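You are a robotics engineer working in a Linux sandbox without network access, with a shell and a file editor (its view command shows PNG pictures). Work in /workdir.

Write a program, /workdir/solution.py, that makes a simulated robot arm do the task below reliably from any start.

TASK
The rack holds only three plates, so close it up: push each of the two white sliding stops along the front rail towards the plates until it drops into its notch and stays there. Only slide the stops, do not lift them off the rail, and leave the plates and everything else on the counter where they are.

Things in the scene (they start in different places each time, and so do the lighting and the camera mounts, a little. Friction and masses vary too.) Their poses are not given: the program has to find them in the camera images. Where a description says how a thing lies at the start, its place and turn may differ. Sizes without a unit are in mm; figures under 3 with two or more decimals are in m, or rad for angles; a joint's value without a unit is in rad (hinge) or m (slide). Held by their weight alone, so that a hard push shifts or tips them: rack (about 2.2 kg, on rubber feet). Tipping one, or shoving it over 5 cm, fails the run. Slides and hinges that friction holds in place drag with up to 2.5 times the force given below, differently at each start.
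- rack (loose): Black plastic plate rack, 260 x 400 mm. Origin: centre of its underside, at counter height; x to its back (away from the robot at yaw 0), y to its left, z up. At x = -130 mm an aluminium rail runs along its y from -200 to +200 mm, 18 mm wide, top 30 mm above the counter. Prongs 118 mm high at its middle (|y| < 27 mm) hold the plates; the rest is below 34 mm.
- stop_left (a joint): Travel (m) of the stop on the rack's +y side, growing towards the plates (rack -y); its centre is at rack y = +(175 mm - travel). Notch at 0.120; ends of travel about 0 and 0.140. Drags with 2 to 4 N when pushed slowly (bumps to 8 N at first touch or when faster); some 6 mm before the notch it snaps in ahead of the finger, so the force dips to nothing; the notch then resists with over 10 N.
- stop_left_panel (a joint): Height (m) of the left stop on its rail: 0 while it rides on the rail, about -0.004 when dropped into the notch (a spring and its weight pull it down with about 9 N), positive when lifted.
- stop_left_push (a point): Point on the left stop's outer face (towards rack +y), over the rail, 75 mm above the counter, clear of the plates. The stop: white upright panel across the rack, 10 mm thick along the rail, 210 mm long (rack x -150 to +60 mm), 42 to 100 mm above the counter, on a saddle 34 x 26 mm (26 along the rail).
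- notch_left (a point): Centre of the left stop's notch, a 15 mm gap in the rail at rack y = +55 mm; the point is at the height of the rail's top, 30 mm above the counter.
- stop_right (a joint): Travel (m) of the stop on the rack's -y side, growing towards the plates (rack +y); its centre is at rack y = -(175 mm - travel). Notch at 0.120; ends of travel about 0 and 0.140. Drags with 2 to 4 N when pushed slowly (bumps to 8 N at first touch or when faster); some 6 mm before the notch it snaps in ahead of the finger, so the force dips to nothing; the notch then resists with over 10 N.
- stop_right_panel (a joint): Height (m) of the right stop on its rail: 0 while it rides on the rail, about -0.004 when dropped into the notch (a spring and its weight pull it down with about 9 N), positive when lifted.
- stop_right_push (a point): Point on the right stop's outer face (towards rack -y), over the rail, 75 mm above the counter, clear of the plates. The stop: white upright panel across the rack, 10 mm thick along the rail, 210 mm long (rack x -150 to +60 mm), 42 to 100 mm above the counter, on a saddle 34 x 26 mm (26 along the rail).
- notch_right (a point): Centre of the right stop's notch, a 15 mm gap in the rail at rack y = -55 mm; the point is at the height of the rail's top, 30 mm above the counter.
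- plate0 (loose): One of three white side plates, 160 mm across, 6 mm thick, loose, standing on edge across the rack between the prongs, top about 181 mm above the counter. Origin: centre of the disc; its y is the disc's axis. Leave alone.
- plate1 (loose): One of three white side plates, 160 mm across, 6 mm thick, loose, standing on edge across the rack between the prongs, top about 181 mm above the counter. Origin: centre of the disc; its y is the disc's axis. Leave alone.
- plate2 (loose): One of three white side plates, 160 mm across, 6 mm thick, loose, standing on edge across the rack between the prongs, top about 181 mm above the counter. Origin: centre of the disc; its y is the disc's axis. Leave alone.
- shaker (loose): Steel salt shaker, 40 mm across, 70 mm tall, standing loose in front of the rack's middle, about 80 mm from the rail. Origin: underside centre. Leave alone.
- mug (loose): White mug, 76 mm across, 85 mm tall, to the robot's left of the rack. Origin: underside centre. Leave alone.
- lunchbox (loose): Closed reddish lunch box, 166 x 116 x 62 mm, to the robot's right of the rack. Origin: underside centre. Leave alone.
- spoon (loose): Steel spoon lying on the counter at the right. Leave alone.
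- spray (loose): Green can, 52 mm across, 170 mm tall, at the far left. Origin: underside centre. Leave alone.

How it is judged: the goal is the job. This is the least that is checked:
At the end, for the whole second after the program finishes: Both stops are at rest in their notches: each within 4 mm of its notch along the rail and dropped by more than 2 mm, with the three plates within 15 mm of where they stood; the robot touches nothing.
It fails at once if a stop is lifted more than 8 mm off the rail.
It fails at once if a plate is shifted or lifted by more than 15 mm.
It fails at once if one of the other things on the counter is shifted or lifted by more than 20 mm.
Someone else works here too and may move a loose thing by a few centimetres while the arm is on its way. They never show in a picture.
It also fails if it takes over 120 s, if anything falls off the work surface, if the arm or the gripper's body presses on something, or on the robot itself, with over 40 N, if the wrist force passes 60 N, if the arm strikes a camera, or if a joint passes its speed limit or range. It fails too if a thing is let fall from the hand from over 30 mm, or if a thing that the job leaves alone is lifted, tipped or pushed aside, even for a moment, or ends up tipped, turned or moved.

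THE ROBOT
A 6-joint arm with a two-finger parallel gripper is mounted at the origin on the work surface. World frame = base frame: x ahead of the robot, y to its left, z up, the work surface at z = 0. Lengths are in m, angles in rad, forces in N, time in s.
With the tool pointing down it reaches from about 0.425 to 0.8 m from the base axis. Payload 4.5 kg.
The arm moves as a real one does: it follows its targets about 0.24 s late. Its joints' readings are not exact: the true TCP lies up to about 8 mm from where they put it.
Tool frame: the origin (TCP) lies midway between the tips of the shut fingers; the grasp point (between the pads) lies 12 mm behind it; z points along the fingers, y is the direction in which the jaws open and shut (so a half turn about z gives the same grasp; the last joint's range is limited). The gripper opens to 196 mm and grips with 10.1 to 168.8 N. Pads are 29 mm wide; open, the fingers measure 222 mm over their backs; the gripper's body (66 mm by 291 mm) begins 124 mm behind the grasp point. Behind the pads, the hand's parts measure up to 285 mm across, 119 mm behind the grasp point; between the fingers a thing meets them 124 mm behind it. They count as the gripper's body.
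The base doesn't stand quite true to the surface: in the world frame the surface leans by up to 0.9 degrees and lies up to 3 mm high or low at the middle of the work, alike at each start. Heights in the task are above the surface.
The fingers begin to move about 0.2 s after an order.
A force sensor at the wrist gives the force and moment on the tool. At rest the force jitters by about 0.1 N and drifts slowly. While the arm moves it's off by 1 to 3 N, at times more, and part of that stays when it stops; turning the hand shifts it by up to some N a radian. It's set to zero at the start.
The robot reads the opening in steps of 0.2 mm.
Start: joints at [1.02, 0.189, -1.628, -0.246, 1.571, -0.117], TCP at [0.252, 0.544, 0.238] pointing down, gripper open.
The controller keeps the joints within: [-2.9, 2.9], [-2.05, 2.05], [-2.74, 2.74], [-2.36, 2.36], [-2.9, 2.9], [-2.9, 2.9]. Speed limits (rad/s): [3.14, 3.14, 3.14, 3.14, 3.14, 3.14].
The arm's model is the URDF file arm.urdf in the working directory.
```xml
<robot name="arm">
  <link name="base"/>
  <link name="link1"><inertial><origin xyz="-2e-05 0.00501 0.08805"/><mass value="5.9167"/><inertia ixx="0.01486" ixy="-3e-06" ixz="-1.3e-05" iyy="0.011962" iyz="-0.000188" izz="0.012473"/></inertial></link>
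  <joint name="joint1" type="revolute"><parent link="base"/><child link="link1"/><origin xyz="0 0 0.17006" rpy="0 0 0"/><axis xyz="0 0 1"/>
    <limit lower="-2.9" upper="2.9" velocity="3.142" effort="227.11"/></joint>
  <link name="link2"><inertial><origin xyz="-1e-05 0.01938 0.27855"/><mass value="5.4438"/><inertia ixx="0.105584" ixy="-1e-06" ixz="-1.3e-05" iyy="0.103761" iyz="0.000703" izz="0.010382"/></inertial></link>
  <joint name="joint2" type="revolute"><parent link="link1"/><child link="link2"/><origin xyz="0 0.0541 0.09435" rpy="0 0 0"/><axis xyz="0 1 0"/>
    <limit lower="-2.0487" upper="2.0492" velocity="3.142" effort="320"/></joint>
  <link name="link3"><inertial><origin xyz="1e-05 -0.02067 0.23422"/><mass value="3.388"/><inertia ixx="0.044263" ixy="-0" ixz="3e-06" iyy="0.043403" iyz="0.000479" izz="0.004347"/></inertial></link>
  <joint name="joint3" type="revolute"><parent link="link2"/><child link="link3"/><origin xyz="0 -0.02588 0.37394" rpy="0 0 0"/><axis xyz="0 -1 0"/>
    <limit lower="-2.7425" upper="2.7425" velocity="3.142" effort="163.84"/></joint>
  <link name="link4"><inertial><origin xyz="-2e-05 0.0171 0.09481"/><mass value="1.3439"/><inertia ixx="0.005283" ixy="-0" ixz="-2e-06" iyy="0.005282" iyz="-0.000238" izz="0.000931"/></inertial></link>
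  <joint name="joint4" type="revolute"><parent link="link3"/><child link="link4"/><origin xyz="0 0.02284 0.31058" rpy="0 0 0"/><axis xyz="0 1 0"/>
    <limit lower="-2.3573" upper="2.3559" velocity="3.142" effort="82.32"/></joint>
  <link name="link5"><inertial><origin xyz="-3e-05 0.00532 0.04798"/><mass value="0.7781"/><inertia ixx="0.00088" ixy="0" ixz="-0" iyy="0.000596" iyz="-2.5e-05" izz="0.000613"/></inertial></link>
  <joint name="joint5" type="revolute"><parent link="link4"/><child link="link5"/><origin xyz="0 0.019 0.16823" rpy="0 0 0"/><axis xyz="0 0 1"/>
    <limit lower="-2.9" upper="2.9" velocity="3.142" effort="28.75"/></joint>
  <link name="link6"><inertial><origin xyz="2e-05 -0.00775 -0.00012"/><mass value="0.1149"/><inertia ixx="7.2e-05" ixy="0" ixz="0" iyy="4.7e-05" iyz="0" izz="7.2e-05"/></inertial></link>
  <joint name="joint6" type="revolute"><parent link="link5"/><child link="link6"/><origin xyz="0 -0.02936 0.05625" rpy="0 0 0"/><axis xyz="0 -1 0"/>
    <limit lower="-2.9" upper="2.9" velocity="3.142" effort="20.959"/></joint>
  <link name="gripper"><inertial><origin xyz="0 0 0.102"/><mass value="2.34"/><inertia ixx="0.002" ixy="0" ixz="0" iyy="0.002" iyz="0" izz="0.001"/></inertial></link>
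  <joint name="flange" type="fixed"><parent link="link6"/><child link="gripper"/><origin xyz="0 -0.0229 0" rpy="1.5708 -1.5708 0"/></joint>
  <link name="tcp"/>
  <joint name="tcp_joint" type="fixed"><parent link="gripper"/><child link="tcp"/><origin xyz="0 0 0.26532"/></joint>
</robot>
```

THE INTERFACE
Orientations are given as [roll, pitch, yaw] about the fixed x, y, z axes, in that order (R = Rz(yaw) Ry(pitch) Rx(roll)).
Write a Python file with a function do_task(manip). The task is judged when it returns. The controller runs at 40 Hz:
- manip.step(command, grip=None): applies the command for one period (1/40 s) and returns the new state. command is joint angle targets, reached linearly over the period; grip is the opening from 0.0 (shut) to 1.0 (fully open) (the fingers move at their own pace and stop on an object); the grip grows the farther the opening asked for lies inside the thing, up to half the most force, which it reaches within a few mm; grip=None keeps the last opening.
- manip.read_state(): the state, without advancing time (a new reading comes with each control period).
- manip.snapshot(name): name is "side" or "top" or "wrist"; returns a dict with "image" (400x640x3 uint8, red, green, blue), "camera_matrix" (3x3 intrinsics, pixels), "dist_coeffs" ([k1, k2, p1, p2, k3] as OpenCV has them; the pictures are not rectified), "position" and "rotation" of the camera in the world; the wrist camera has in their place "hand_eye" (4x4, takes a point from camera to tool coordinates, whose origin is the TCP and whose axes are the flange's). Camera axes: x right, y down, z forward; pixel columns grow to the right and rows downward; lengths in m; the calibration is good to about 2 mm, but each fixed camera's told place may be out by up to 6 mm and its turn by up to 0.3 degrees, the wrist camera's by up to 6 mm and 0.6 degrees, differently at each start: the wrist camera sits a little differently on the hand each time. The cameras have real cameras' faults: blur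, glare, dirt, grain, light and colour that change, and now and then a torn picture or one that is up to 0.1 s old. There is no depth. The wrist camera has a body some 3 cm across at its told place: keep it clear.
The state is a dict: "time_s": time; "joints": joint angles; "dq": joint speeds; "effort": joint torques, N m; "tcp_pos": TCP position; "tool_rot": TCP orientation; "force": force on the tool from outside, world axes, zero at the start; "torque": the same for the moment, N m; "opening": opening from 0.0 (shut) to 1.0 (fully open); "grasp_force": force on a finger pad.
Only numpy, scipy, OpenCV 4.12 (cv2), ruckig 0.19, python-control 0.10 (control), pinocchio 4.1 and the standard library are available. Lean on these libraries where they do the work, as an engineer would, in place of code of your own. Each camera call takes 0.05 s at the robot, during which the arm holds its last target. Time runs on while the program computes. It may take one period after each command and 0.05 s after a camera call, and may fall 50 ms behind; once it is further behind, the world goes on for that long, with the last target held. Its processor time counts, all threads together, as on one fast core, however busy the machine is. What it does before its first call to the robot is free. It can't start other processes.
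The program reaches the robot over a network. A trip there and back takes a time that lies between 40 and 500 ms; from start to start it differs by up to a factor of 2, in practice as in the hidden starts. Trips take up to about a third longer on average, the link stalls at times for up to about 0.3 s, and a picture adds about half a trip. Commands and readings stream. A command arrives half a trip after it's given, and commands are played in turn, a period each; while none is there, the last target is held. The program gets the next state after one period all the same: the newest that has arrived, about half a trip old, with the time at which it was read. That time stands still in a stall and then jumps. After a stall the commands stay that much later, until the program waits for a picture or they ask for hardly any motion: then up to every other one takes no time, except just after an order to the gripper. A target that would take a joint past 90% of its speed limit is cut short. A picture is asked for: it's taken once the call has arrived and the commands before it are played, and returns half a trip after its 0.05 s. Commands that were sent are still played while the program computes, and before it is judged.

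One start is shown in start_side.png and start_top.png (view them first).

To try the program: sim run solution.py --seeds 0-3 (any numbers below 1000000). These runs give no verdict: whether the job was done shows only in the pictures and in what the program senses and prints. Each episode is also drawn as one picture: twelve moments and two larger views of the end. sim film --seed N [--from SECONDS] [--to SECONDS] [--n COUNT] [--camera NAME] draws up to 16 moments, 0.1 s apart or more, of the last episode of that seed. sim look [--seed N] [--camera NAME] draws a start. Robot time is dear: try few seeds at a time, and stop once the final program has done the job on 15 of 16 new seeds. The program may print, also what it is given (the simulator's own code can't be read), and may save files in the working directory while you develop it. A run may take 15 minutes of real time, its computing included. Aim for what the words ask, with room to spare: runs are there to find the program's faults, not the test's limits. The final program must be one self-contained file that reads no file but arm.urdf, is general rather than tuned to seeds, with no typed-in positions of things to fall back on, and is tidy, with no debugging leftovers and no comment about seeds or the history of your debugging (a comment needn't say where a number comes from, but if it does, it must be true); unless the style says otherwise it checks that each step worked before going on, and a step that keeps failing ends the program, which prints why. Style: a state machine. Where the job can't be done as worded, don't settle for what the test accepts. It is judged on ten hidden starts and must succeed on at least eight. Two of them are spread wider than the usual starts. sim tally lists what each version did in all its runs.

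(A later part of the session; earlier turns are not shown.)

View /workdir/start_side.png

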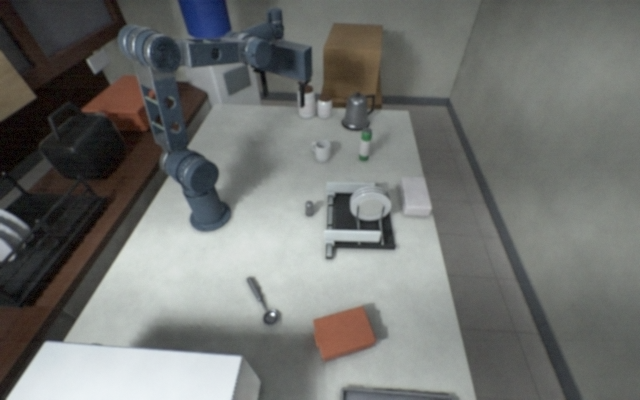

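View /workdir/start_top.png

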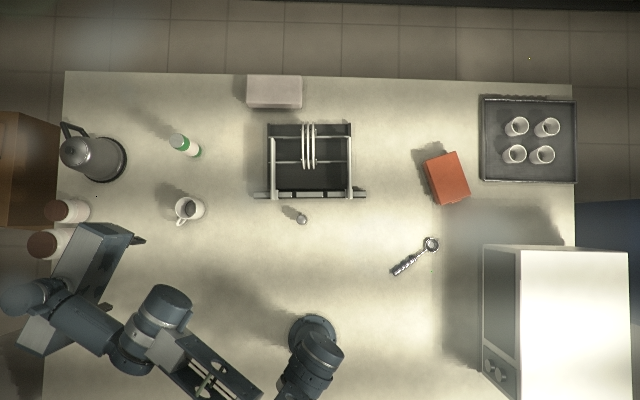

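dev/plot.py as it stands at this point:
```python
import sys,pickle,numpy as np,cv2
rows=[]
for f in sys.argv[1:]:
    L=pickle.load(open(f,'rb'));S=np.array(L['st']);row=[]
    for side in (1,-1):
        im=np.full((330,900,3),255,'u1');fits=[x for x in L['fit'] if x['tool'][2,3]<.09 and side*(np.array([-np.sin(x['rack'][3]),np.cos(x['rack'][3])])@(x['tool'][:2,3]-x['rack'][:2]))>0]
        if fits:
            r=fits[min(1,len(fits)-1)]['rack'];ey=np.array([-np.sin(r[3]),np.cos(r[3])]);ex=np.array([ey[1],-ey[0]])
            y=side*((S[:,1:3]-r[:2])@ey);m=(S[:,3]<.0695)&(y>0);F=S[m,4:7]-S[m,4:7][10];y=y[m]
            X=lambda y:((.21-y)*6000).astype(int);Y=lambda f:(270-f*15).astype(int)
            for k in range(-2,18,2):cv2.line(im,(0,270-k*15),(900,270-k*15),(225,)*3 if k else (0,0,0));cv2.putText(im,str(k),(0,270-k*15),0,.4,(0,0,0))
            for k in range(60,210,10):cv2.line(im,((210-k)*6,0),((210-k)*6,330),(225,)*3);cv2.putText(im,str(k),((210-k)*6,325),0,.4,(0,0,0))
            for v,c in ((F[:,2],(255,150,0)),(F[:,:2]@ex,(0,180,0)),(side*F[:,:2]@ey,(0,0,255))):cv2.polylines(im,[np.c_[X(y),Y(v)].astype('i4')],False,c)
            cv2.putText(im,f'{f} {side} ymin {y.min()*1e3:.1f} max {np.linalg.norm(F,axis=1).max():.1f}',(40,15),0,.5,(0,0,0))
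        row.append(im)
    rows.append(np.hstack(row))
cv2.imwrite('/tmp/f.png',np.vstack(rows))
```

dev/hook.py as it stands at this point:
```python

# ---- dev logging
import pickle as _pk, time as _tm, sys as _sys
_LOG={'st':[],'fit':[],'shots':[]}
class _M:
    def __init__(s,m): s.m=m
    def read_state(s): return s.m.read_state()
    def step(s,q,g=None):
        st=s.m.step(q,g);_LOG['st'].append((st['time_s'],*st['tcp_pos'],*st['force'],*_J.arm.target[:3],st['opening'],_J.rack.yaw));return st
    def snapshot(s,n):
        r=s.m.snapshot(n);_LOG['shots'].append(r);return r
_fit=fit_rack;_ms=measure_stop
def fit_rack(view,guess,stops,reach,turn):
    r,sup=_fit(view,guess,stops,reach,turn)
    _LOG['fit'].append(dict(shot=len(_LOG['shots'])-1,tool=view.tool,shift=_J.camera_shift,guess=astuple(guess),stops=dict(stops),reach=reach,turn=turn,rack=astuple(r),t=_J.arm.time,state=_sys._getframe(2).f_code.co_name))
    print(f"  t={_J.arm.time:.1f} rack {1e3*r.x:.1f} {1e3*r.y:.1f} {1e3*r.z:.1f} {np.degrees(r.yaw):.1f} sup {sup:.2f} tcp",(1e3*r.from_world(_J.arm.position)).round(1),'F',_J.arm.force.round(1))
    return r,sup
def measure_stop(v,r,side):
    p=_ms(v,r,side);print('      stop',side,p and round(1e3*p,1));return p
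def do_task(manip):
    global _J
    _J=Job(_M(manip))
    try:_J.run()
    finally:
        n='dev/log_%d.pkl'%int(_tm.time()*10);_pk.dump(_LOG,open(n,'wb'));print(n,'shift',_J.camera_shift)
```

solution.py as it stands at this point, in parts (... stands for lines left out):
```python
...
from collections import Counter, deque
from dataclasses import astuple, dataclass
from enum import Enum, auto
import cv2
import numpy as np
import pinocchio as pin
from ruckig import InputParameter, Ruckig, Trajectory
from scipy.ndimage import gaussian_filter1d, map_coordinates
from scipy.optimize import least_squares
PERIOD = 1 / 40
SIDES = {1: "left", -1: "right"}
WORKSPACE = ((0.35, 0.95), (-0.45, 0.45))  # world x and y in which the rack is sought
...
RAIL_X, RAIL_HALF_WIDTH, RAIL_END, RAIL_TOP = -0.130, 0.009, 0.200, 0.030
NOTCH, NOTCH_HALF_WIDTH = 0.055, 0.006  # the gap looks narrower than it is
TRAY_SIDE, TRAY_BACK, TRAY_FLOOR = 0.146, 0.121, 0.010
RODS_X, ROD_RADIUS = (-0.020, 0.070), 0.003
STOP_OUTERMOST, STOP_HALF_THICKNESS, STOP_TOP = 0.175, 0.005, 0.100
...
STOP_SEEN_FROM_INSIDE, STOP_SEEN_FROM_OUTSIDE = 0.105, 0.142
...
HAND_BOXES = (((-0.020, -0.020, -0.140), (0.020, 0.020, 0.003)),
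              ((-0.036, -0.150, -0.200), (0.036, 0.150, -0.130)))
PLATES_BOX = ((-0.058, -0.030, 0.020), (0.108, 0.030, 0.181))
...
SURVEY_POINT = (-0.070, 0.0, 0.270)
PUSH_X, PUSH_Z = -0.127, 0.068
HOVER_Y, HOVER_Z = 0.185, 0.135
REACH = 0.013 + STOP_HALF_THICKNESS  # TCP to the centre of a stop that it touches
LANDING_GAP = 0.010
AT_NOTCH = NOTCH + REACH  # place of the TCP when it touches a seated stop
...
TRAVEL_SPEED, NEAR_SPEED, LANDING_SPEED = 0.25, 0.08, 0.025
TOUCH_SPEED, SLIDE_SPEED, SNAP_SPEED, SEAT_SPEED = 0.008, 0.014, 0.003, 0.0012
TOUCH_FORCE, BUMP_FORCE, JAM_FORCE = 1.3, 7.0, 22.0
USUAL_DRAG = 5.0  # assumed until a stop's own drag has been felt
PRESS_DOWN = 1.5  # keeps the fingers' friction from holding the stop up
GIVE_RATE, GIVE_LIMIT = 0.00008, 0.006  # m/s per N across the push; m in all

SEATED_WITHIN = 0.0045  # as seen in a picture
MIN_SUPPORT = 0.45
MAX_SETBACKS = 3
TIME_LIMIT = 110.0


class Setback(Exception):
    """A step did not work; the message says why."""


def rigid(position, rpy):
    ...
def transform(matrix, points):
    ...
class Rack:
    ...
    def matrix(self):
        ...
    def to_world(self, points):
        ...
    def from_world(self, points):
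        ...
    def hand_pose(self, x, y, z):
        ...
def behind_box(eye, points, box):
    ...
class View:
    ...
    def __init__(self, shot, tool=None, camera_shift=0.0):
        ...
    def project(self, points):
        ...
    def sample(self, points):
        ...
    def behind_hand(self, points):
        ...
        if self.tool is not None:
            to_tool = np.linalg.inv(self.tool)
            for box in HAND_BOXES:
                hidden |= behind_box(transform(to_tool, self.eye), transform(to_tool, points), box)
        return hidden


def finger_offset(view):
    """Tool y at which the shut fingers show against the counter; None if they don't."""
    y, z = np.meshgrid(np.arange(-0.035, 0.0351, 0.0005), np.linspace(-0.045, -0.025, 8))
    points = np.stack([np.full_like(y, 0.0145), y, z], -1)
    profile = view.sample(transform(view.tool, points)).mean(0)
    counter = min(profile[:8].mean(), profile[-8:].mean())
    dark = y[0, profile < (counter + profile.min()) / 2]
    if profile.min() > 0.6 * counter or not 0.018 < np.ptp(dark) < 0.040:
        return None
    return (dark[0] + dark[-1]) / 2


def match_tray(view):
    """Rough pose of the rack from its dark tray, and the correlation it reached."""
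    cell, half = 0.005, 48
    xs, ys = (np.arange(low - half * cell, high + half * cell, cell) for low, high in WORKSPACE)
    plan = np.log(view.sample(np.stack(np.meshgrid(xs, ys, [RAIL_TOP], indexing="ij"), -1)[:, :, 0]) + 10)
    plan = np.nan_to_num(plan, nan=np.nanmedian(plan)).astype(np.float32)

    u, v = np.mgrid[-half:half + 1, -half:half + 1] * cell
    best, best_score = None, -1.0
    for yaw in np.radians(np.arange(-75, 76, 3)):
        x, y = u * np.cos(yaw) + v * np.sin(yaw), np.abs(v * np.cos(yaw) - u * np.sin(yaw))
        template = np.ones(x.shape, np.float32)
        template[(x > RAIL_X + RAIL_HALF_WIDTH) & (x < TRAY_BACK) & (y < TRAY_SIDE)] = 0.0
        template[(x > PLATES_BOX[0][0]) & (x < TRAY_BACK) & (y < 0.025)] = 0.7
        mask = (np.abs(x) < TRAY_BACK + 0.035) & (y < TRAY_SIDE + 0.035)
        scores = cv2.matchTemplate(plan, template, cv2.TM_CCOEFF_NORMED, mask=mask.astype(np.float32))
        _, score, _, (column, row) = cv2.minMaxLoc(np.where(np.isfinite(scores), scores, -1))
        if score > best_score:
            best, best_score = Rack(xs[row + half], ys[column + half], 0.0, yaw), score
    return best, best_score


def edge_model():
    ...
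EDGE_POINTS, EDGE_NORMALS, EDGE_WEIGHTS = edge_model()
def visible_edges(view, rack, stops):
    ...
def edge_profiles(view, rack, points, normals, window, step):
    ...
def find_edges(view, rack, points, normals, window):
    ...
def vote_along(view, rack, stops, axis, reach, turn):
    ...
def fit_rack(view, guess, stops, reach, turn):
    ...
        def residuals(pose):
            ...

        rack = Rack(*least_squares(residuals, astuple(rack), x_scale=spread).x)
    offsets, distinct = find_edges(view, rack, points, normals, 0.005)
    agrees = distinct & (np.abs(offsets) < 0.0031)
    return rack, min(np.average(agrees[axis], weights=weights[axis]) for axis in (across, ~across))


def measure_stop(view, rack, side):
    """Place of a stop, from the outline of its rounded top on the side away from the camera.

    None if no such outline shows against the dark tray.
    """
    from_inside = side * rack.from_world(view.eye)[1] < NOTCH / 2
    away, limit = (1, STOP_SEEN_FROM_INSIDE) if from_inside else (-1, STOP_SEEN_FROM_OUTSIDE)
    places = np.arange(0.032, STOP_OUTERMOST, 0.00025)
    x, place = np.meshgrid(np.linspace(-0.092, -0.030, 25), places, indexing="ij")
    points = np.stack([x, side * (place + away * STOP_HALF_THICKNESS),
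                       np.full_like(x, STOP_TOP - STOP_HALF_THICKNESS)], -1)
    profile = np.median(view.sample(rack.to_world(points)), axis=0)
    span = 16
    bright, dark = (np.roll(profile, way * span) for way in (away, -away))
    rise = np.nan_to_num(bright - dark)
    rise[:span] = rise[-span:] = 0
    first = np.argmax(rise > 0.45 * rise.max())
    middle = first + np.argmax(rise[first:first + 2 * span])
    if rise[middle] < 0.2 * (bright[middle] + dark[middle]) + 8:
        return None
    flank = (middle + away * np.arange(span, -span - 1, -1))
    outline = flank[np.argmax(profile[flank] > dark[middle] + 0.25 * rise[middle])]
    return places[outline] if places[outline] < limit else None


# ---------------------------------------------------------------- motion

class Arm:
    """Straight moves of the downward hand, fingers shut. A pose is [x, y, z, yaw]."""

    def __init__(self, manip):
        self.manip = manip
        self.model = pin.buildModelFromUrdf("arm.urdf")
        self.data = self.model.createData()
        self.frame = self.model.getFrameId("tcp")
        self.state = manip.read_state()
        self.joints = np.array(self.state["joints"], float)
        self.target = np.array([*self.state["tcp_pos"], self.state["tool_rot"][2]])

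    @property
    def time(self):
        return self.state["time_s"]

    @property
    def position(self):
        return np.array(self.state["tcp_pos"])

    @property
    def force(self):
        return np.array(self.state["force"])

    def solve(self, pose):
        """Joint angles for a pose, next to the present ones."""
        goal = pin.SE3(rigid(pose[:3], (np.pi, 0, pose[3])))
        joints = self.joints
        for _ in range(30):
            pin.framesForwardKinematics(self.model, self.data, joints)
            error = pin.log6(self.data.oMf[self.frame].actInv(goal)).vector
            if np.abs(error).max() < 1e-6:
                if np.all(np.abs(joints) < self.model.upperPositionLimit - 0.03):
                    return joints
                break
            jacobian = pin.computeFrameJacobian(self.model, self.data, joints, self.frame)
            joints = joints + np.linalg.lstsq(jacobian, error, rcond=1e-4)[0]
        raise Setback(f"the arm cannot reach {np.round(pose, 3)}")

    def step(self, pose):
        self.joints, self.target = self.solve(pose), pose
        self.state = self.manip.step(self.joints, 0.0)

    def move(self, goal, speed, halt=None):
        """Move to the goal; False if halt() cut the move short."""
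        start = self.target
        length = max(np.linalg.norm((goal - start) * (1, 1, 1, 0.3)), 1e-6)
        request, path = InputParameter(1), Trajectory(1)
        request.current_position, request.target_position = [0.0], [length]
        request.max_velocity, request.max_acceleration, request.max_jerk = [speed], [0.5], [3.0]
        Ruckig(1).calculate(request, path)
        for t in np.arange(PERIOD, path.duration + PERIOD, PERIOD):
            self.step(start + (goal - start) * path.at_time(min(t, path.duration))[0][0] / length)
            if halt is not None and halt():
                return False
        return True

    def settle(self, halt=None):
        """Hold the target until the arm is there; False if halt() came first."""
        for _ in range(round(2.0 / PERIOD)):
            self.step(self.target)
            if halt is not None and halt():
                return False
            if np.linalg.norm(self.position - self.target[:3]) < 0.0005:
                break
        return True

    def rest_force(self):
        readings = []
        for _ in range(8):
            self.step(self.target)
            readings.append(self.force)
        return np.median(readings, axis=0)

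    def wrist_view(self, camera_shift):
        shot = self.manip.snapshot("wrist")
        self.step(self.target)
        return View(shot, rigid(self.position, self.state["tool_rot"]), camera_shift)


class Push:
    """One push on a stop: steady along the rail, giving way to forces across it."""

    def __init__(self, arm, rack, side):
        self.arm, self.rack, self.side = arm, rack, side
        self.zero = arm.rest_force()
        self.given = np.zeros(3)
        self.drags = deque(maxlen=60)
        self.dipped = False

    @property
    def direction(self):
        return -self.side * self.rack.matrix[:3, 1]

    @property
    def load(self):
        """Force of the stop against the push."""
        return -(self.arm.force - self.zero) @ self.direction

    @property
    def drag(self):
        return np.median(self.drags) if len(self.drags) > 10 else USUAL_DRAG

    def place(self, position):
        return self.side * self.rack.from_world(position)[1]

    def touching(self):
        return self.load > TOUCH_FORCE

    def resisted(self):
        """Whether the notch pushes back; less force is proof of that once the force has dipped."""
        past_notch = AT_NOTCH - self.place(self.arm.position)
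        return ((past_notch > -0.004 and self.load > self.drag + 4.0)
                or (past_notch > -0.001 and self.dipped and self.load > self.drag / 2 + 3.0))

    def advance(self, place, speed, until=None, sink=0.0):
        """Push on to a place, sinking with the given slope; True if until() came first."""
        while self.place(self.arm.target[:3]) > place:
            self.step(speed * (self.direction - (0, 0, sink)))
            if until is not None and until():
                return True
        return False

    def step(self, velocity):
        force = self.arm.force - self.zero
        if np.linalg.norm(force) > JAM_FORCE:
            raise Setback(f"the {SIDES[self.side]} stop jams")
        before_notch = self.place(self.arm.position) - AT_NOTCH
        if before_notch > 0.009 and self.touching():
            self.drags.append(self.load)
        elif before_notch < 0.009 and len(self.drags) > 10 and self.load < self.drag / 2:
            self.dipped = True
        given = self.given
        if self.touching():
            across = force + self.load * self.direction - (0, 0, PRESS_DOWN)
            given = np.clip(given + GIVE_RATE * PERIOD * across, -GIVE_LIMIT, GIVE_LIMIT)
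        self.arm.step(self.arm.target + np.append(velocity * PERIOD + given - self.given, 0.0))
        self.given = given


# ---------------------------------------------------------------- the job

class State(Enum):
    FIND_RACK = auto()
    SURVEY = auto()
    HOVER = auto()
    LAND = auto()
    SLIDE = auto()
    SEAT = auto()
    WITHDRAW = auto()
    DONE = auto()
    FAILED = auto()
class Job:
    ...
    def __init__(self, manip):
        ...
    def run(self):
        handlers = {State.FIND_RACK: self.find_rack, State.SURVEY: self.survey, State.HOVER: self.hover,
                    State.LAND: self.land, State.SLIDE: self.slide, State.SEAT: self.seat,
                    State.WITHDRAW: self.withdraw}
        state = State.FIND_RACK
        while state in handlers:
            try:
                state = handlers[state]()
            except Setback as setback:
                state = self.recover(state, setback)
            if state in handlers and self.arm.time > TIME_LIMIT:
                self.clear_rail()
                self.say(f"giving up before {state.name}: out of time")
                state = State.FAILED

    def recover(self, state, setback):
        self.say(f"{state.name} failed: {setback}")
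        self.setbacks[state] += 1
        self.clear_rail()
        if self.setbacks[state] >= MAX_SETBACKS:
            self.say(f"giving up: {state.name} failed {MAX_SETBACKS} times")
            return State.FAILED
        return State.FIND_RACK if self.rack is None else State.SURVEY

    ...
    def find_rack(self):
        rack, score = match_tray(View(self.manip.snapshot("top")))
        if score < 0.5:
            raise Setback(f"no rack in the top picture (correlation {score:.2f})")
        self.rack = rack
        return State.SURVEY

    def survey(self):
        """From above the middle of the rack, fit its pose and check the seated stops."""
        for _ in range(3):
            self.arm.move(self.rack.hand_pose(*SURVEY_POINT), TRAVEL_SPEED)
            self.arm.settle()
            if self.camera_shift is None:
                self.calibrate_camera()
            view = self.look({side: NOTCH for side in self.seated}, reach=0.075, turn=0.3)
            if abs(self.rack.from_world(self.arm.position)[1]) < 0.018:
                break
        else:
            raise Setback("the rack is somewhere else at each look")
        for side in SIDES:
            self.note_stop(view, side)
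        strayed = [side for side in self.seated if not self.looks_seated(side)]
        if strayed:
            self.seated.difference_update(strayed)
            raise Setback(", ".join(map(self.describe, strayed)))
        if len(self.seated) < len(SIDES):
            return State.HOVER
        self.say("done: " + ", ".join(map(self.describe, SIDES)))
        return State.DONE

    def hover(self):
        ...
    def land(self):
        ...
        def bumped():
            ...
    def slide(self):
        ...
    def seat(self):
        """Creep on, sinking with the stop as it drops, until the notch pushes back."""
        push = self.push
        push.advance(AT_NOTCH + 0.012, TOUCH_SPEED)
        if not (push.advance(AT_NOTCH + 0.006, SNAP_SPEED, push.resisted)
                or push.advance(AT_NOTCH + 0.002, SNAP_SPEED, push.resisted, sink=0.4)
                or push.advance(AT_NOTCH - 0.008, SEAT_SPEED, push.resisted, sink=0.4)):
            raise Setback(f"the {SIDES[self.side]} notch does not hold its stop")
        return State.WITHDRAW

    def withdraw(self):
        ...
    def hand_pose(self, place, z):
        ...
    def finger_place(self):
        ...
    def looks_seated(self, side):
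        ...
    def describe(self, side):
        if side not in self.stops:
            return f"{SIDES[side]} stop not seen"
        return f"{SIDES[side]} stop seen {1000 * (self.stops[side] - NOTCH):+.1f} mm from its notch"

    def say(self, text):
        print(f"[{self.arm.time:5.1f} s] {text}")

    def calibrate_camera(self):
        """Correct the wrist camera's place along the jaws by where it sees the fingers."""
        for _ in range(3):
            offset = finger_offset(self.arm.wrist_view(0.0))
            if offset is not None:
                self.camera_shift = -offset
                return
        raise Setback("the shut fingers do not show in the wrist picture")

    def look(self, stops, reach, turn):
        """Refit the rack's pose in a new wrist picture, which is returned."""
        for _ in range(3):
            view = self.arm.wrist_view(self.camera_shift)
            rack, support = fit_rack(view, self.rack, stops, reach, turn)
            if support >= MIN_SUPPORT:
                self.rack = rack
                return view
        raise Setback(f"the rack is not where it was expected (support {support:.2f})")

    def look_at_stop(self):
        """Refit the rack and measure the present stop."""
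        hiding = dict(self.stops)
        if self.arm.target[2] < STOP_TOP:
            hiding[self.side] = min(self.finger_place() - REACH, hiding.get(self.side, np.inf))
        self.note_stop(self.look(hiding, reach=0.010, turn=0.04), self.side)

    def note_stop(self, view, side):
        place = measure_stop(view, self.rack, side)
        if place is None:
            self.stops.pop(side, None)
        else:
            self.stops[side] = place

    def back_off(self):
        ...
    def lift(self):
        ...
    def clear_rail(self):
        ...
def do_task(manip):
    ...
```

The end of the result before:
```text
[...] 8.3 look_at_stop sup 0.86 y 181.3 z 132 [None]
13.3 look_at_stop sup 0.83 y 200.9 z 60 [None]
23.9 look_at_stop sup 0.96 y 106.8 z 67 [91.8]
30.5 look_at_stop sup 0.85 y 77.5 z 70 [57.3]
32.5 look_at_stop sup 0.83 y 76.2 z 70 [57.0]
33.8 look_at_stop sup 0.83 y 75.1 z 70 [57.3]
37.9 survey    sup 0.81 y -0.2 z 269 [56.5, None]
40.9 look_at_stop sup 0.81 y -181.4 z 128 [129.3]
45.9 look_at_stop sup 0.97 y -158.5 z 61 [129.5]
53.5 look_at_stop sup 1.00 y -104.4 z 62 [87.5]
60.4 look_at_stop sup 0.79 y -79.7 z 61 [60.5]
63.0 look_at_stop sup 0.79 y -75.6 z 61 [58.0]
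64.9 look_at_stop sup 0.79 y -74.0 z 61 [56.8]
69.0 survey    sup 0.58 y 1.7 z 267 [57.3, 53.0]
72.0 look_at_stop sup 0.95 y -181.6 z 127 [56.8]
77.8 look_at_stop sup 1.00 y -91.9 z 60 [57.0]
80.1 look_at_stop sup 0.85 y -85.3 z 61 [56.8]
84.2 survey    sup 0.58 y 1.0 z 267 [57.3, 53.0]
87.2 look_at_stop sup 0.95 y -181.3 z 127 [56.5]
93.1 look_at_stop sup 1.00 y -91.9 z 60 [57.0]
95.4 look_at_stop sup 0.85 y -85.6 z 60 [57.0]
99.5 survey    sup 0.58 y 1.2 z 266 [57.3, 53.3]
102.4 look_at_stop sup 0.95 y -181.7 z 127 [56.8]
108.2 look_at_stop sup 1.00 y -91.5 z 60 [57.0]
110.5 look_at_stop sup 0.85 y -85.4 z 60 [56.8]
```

```bash
cd /workdir; mkdir -p dev/old; mv dev/log_* dev/old; sed -i 's/m=(S\[:,3\]<.0695)/m=(S[:,3]<.075)/' dev/plot.py; cat solution.py dev/hook.py > dev/run.py; sim run dev/run.py --seeds 1,2,4,6; python3 dev/plot.py dev/log_*
```

View /tmp/f.png

```text
seed 1: ran (70.44 s, 0.33 s of it while the program computed)
  peaks (forces smoothed over 0.04 s; joint_speed as a share of its limit): {'wrist_N': 14.11, 'joint_speed': 0.21}
  printed:
      t=5.2 rack 565.5 146.5 2.1 24.0 sup 0.92 tcp [-69.4  10.9 267.9] F [-1.6 -0.1 -0.2]
          stop 1 None
          stop -1 None
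      t=8.2 rack 562.2 149.0 3.1 24.0 sup 0.86 tcp [-124.9  181.4  131.9] F [-1.4 -0.4  0.3]
          stop 1 None
      t=13.0 rack 563.2 152.9 7.9 24.5 sup 0.83 tcp [-127.8  200.8   60.1] F [-1.5 -0.2  0.5]
          stop 1 None
      t=23.9 rack 564.6 147.3 1.4 23.6 sup 0.80 tcp [-128.2  108.6   67.4] F [-5.6  7.3  3.3]
          stop 1 93.8
      t=36.5 rack 564.7 146.7 -1.5 23.8 sup 0.85 tcp [-128.4   79.    66.7] F [-1.6 -0.3  0.3]
          stop 1 56.3
    [ 36.5 s] seated: left stop seen +1.3 mm from its notch
      t=40.5 rack 569.1 145.1 5.8 23.9 sup 0.85 tcp [-130.8 -181.4  129.2] F [-1.7 -0.2  0.1]
          stop -1 129.3
      t=45.4 rack 569.4 146.2 6.3 24.4 sup 0.97 tcp [-129.2 -156.9   61.7] F [-1.4 -0.6  0.2]
          stop -1 129.5
      t=52.8 rack 568.8 147.2 6.0 24.2 sup 1.00 tcp [-128.7 -105.9   61.9] F [ 0.7 -7.   0.6]
          stop -1 89.0
      t=65.2 rack 568.4 148.7 7.1 23.9 sup 0.77 tcp [-129.3  -80.2   57. ] F [-1.3 -0.3  0.5]
          stop -1 56.3
    [ 65.2 s] seated: right stop seen +1.3 mm from its notch
      t=68.8 rack 565.6 145.8 2.8 24.0 sup 1.00 tcp [-66.3   1.6 267.2] F [-1.3 -0.4  0.2]
          stop 1 57.0
          stop -1 52.0
    [ 68.8 s] done: left stop seen +2.0 mm from its notch, right stop seen -3.0 mm from its notch
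    dev/log_17992221294.pkl shift 0.004999999999999977
seed 2: ran (10.64 s, 0.38 s of it while the program computed)
  peaks (forces smoothed over 0.04 s; joint_speed as a share of its limit): {'wrist_N': 1.06, 'joint_speed': 0.14}
  printed:
    [  6.3 s] SURVEY failed: the shut fingers do not show in the wrist picture
    [  7.7 s] SURVEY failed: the shut fingers do not show in the wrist picture
    [  9.1 s] SURVEY failed: the shut fingers do not show in the wrist picture
    [  9.1 s] giving up: SURVEY failed 3 times
    dev/log_17992220586.pkl shift None
seed 4: ran (67.52 s, 0.36 s of it while the program computed)
  peaks (forces smoothed over 0.04 s; joint_speed as a share of its limit): {'wrist_N': 18.26, 'joint_speed': 0.25}
  printed:
      t=6.8 rack 611.3 -89.8 0.5 -35.1 sup 0.90 tcp [-73.8   0.7 269.5] F [ 0.7  2.7 -0. ]
          stop 1 None
          stop -1 None
      t=9.7 rack 612.9 -86.6 -2.2 -35.2 sup 0.88 tcp [-126.8  181.2  137.2] F [0.8 2.3 0.3]
          stop 1 133.3
      t=14.6 rack 613.0 -87.1 -4.1 -35.2 sup 1.00 tcp [-127.4  161.6   72.1] F [1.  2.5 0.1]
          stop 1 133.5
      t=22.4 rack 612.5 -88.1 -4.4 -35.2 sup 0.89 tcp [-127.4  105.5   72.8] F [5.2 7.9 1.7]
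          stop 1 88.5
      t=34.6 rack 612.0 -88.3 -5.3 -35.5 sup 0.83 tcp [-127.7   78.1   69.4] F [0.9 2.3 0.1]
          stop 1 54.5
    [ 34.6 s] seated: left stop seen -0.5 mm from its notch
      t=38.6 rack 610.8 -91.6 -1.7 -35.2 sup 0.85 tcp [-128.7 -181.   136.7] F [ 1.   2.2 -0.1]
          stop -1 118.0
      t=43.7 rack 611.7 -91.6 -1.7 -35.1 sup 1.00 tcp [-128.  -146.3   69.7] F [ 1.   2.5 -0.1]
          stop -1 117.8
      t=50.4 rack 612.5 -90.7 -1.6 -35.1 sup 1.00 tcp [-128.1 -105.9   69.6] F [-3.1 -3.3  0.7]
          stop -1 88.3
      t=62.3 rack 612.3 -90.3 -3.6 -35.0 sup 0.79 tcp [-128.4  -78.7   68.7] F [1.1 2.3 0. ]
          stop -1 53.8
    [ 62.3 s] seated: right stop seen -1.2 mm from its notch
      t=65.9 rack 611.4 -89.6 -3.2 -35.1 sup 1.00 tcp [-6.880e+01 -2.000e-01  2.732e+02] F [ 0.8  2.5 -0.1]
          stop 1 56.5
          stop -1 55.0
    [ 65.9 s] done: left stop seen +1.5 mm from its notch, right stop seen +0.0 mm from its notch
    dev/log_17992221251.pkl shift 0.0004999999999999727
seed 6: ran (67.07 s, 0.4 s of it while the program computed)
  peaks (forces smoothed over 0.04 s; joint_speed as a share of its limit): {'wrist_N': 13.12, 'joint_speed': 0.21}
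  printed:
      t=5.4 rack 567.9 45.0 4.4 -0.6 sup 0.86 tcp [-67.9   4.2 265.6] F [ 0.7 -1.8 -0.1]
          stop 1 97.8
          stop -1 None
      t=8.1 rack 567.5 47.3 5.9 -0.7 sup 1.00 tcp [-126.7  182.6  129.2] F [ 1.1 -1.8  0.3]
          stop 1 95.8
      t=13.2 rack 568.2 46.7 5.0 -0.8 sup 0.98 tcp [-128.   124.    63.1] F [ 1.3 -1.8 -0.1]
          stop 1 95.8
      t=18.1 rack 568.1 45.8 4.3 -0.9 sup 1.00 tcp [-128.1  105.3   63.9] F [1.6 6.2 0.2]
          stop 1 88.3
      t=29.5 rack 568.5 46.3 4.5 -0.9 sup 0.93 tcp [-128.6   78.4   60.6] F [ 0.9 -2.   0. ]
          stop 1 54.8
    [ 29.5 s] seated: left stop seen -0.2 mm from its notch
      t=33.3 rack 569.6 43.4 8.2 -0.4 sup 0.66 tcp [-129.7 -180.9  126.8] F [ 1.  -1.3  0.1]
          stop -1 None
      t=37.8 rack 571.0 42.2 8.2 -0.3 sup 0.65 tcp [-128.7 -201.7   59.8] F [ 1.  -1.9 -0.1]
          stop -1 None
      t=49.7 rack 570.2 44.3 6.5 -0.6 sup 0.97 tcp [-127.4 -107.1   61.3] F [ 0.4 -8.7  1.2]
          stop -1 90.8
      t=62.1 rack 569.7 45.0 5.2 -0.7 sup 0.71 tcp [-127.2  -78.9   58.5] F [ 1.  -1.3 -0.1]
          stop -1 55.0
    [ 62.1 s] seated: right stop seen +0.0 mm from its notch
      t=65.5 rack 568.0 45.9 6.4 -0.7 sup 0.97 tcp [-68.2  -1.  263.6] F [ 1.1 -1.5 -0.1]
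          stop 1 53.8
          stop -1 55.8
    [ 65.5 s] done: left stop seen -1.2 mm from its notch, right stop seen +0.8 mm from its notch
    dev/log_17992221257.pkl shift -0.0007500000000000284
seed 1 drawn, picture: /workdir/pics/film_9_1.png
seed 2 drawn, picture: /workdir/pics/film_9_2.png
seed 4 drawn, picture: /workdir/pics/film_9_4.png
seed 6 drawn, picture: /workdir/pics/film_9_6.png
4 run
```

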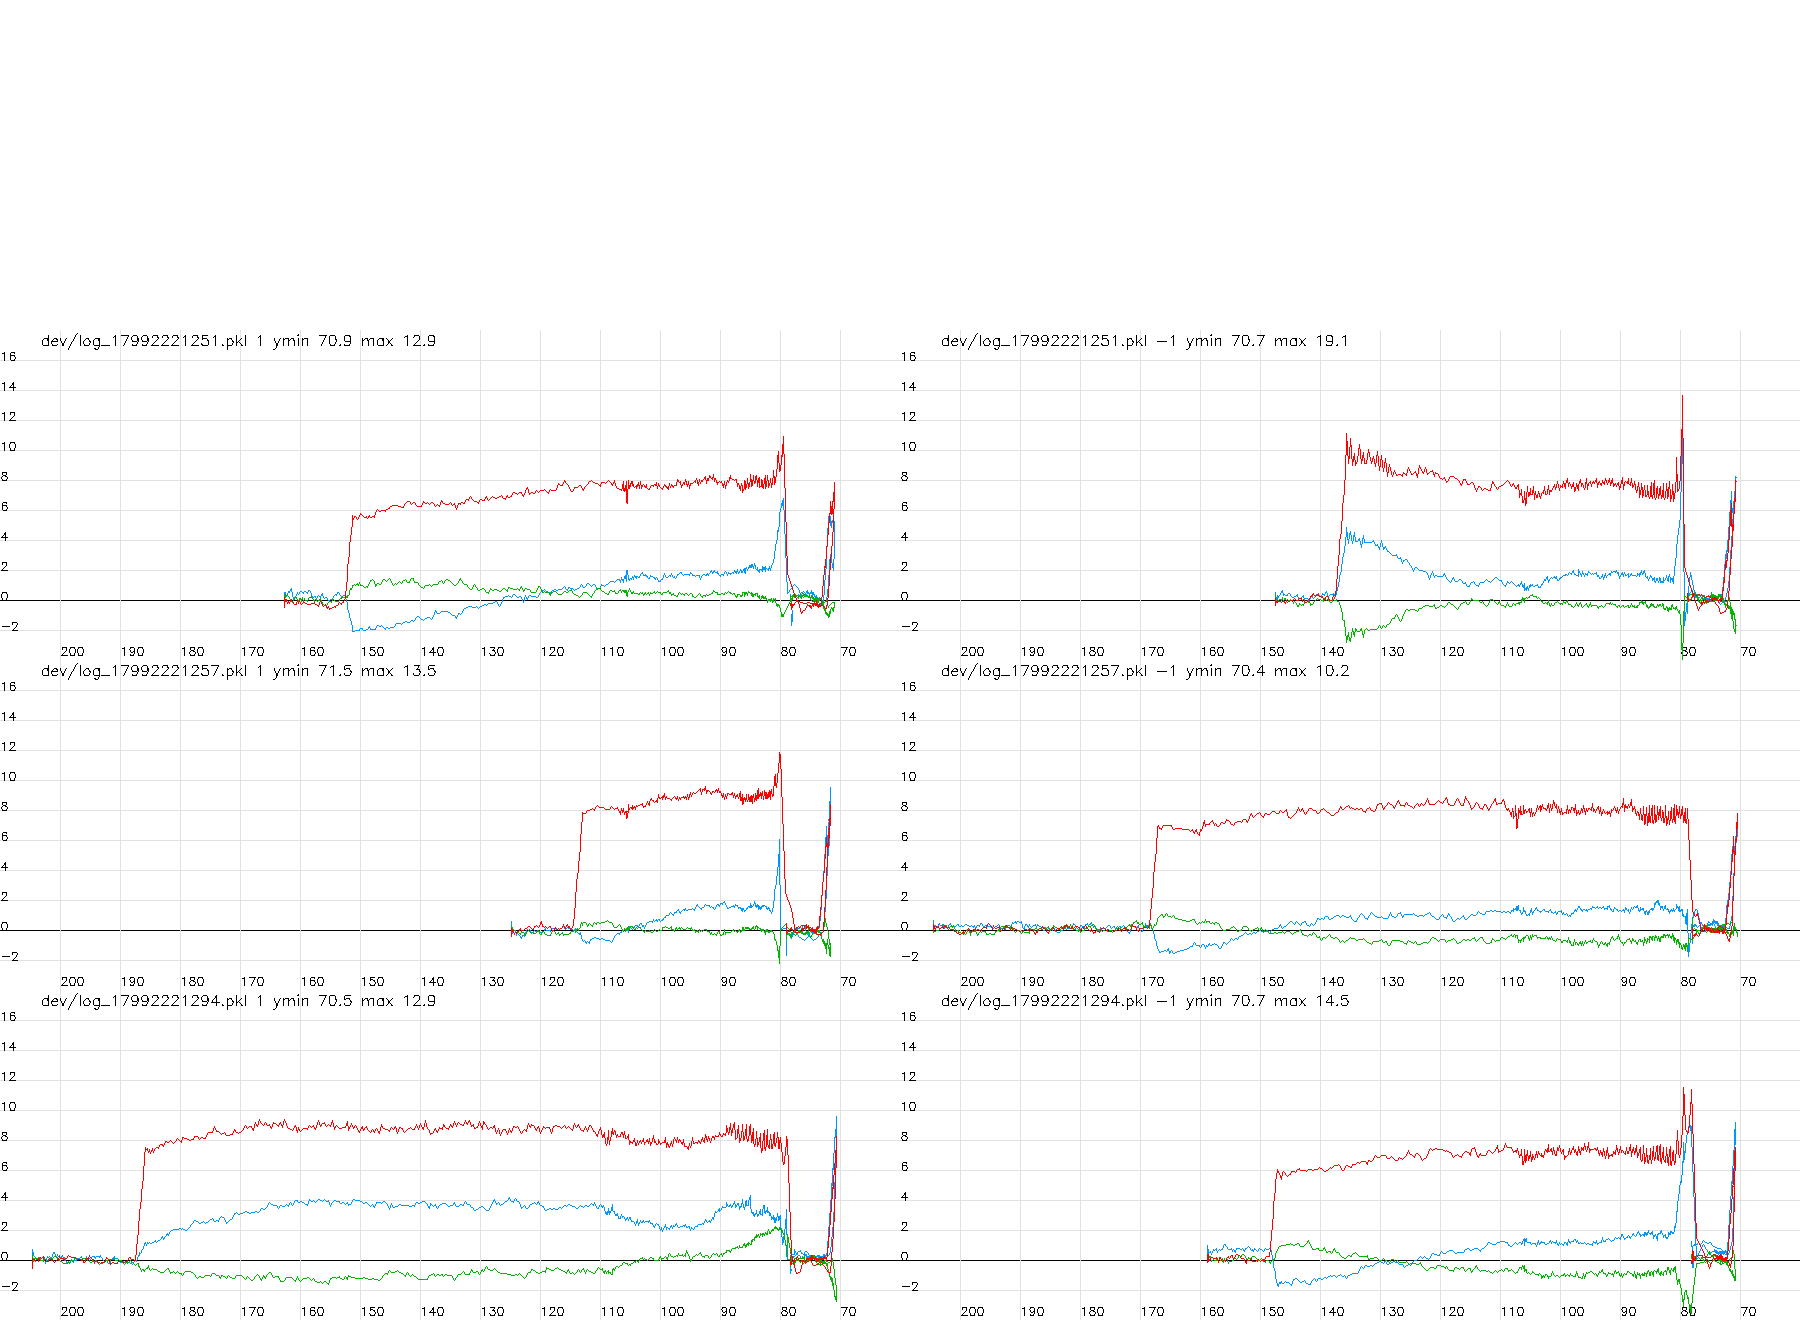

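```bash
cd /workdir; python3 -c "
import pickle,cv2,numpy as np
L=pickle.load(open('dev/log_17992220586.pkl','rb'));I=[s['image'][...,::-1] for s in L['shots']]
M=pickle.load(open('dev/log_17992221294.pkl','rb'));N=pickle.load(open('dev/log_17992221251.pkl','rb'))
cv2.imwrite('/tmp/z.png',cv2.resize(np.vstack([np.hstack([I[1],I[-1]]),np.hstack([M['shots'][-1]['image'][...,::-1],N['shots'][1]['image'][...,::-1]])]),None,fx=1.5,fy=1.5))"
```

View /tmp/z.png

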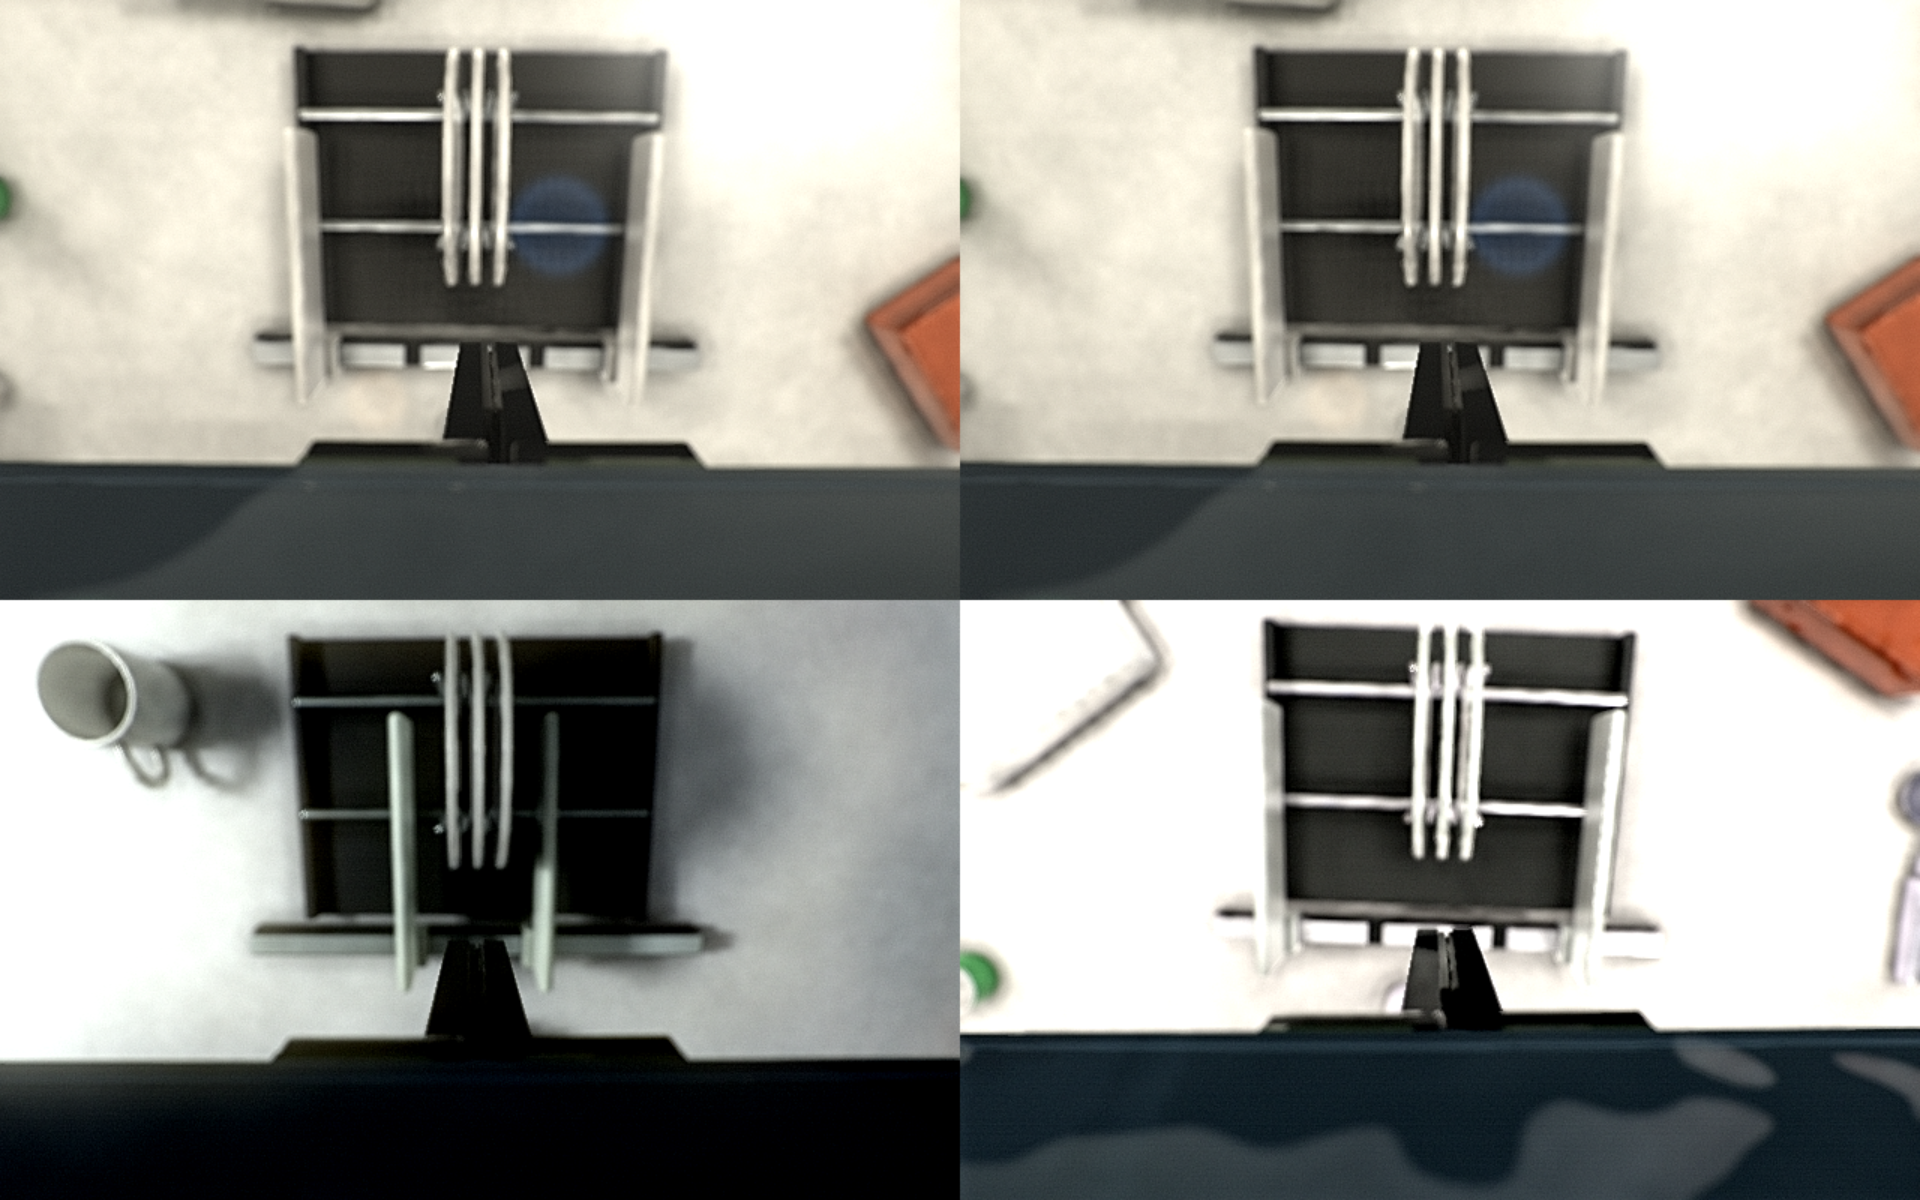

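```bash
cd /workdir; python3 - <<'E'
s=open('solution.py').read()
def cut(a,b,new):
    global s
    i=s.index(a);j=s.index(b,i);s=s[:i]+new+s[j:]
def rep(a,b):
    global s
    assert s.count(a)==1,a
    s=s.replace(a,b)
cut('def finger_offset','def match_tray','''def finger_offset(view):
    """Tool y at which the shut fingers show, a dark band before the counter; None if they don't."""
    ys = np.arange(-0.032, 0.032, 0.00025)
    y, z = np.meshgrid(ys, np.linspace(-0.075, -0.040, 15))
    points = np.stack([np.full_like(y, 0.0145), y, z], -1)
    profile = view.sample(transform(view.tool, points)).mean(0)
    slope = gaussian_filter1d(profile, 2.0, order=1)
    widths = ys[None, :] - ys[:, None]
    pairs = np.where((widths > 0.023) & (widths < 0.034), np.minimum(-slope[:, None], slope[None, :]), 0)
    first, last = np.unravel_index(pairs.argmax(), pairs.shape)
    if pairs[first, last] < 0.02 * profile.max():
        return None
    return (ys[first] + ys[last]) / 2


''')
rep('def measure_stop(view, rack, side):','def measure_stop(view, rack, side, up_to):')
rep('None if no such outline shows against the dark tray.','None if no such outline shows against the dark tray, up to the given place.')
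rep('    rise[:span] = rise[-span:] = 0\n','    rise[:span] = rise[-span:] = rise[places > up_to] = 0\n')
rep('''        if not (push.advance(AT_NOTCH + 0.006, SNAP_SPEED, push.resisted)
                or push.advance(AT_NOTCH + 0.002, SNAP_SPEED, push.resisted, sink=0.4)
                or push.advance(AT_NOTCH - 0.008, SEAT_SPEED, push.resisted, sink=0.4)):''','''        if not (push.advance(AT_NOTCH + 0.002, SNAP_SPEED, push.resisted)
                or push.advance(AT_NOTCH - 0.008, SEAT_SPEED, push.resisted, sink=0.25)):''')
rep('''stop jams")
''','''stop jams")
        if self.arm.time > TIME_LIMIT:
            raise Setback("out of time")
''')
rep('TIME_LIMIT = 110.0','TIME_LIMIT = 109.0')
rep('SEATED_WITHIN = 0.0045','SEATED_WITHIN = 0.005')
rep('    FIND_RACK = auto()\n','    FIND_RACK = auto()\n    CALIBRATE = auto()\n')
cut('        handlers = {','        state = State.FIND','''        handlers = {State.FIND_RACK: self.find_rack, State.CALIBRATE: self.calibrate,
                    State.SURVEY: self.survey, State.HOVER: self.hover, State.LAND: self.land,
                    State.SLIDE: self.slide, State.SEAT: self.seat, State.WITHDRAW: self.withdraw}
''')
rep('return State.FIND_RACK if self.rack is None else State.SURVEY','return state if state in (State.FIND_RACK, State.CALIBRATE) else State.SURVEY')
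rep('''        self.rack = rack
        return State.SURVEY
''','''        self.rack = rack
        return State.CALIBRATE

    def calibrate(self):
        """Correct the wrist camera's place along the jaws by where it sees the fingers.

        Each new try is made further from the rack, over other ground.
        """
        x, y, z = SURVEY_POINT
        self.arm.move(self.rack.hand_pose(x - 0.04 * self.setbacks[State.CALIBRATE], y, z), TRAVEL_SPEED)
        self.arm.settle()
        if self.arm.state["opening"] > 0.02:
            raise Setback("the fingers are not shut")
        offsets = [finger_offset(self.arm.wrist_view(0.0)) for _ in range(2)]
        if None in offsets or np.ptp(offsets) > 0.0015:
            raise Setback("the shut fingers do not show clearly in the wrist pictures")
        self.camera_shift = -np.mean(offsets)
        return State.SURVEY
''')
rep('''            if self.camera_shift is None:
                self.calibrate_camera()
''','')
cut('    def calibrate_camera','    def look(','')
rep('''            self.note_stop(view, side)
''','''            self.note_stop(view, side, STOP_OUTERMOST)
''')
cut('        hiding = dict','        if place is None:','''        hiding, up_to = dict(self.stops), STOP_OUTERMOST
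        if self.arm.target[2] < STOP_TOP:
            up_to = self.finger_place()
            hiding[self.side] = min(up_to - REACH, hiding.get(self.side, np.inf))
        self.note_stop(self.look(hiding, reach=0.010, turn=0.04), self.side, up_to)

    def note_stop(self, view, side, up_to):
        place = measure_stop(view, self.rack, side, up_to)
''')
open('solution.py','w').write(s)
E
sed -i 's/def measure_stop(v,r,side):/def measure_stop(v,r,side,u):/; s/_ms(v,r,side)/_ms(v,r,side,u)/' dev/hook.py
cat > dev/t7.py <<'E'
import sys;sys.path.insert(0,'.')
from solution import *
import pickle,glob
for f in sorted(glob.glob('dev/log_*')):
    L=pickle.load(open(f,'rb'));print(f,[(lambda a:a if a is None else round(float(a)*1e3,1))(finger_offset(View(s,np.eye(4)))) for s in L['shots'][1:]])
E
python3 dev/t7.py
```

```text
dev/log_17992220586.pkl [0.0, 0.0, 0.0, 0.0, 0.0, 0.0, 0.0, 0.0, 0.0]
dev/log_17992221251.pkl [-0.6, -0.6, -0.7, -1.1, -0.5, -1.1, -0.9, -1.1, -1.4, -0.7, -0.7]
dev/log_17992221257.pkl [0.6, 0.6, 0.8, 0.9, 0.9, 0.3, 0.8, 0.9, -2.2, 0.9, 0.6]
dev/log_17992221294.pkl [-4.7, -4.7, -4.9, -4.9, -3.9, -5.4, -4.7, -5.2, -5.0, -5.2, -5.0]
```

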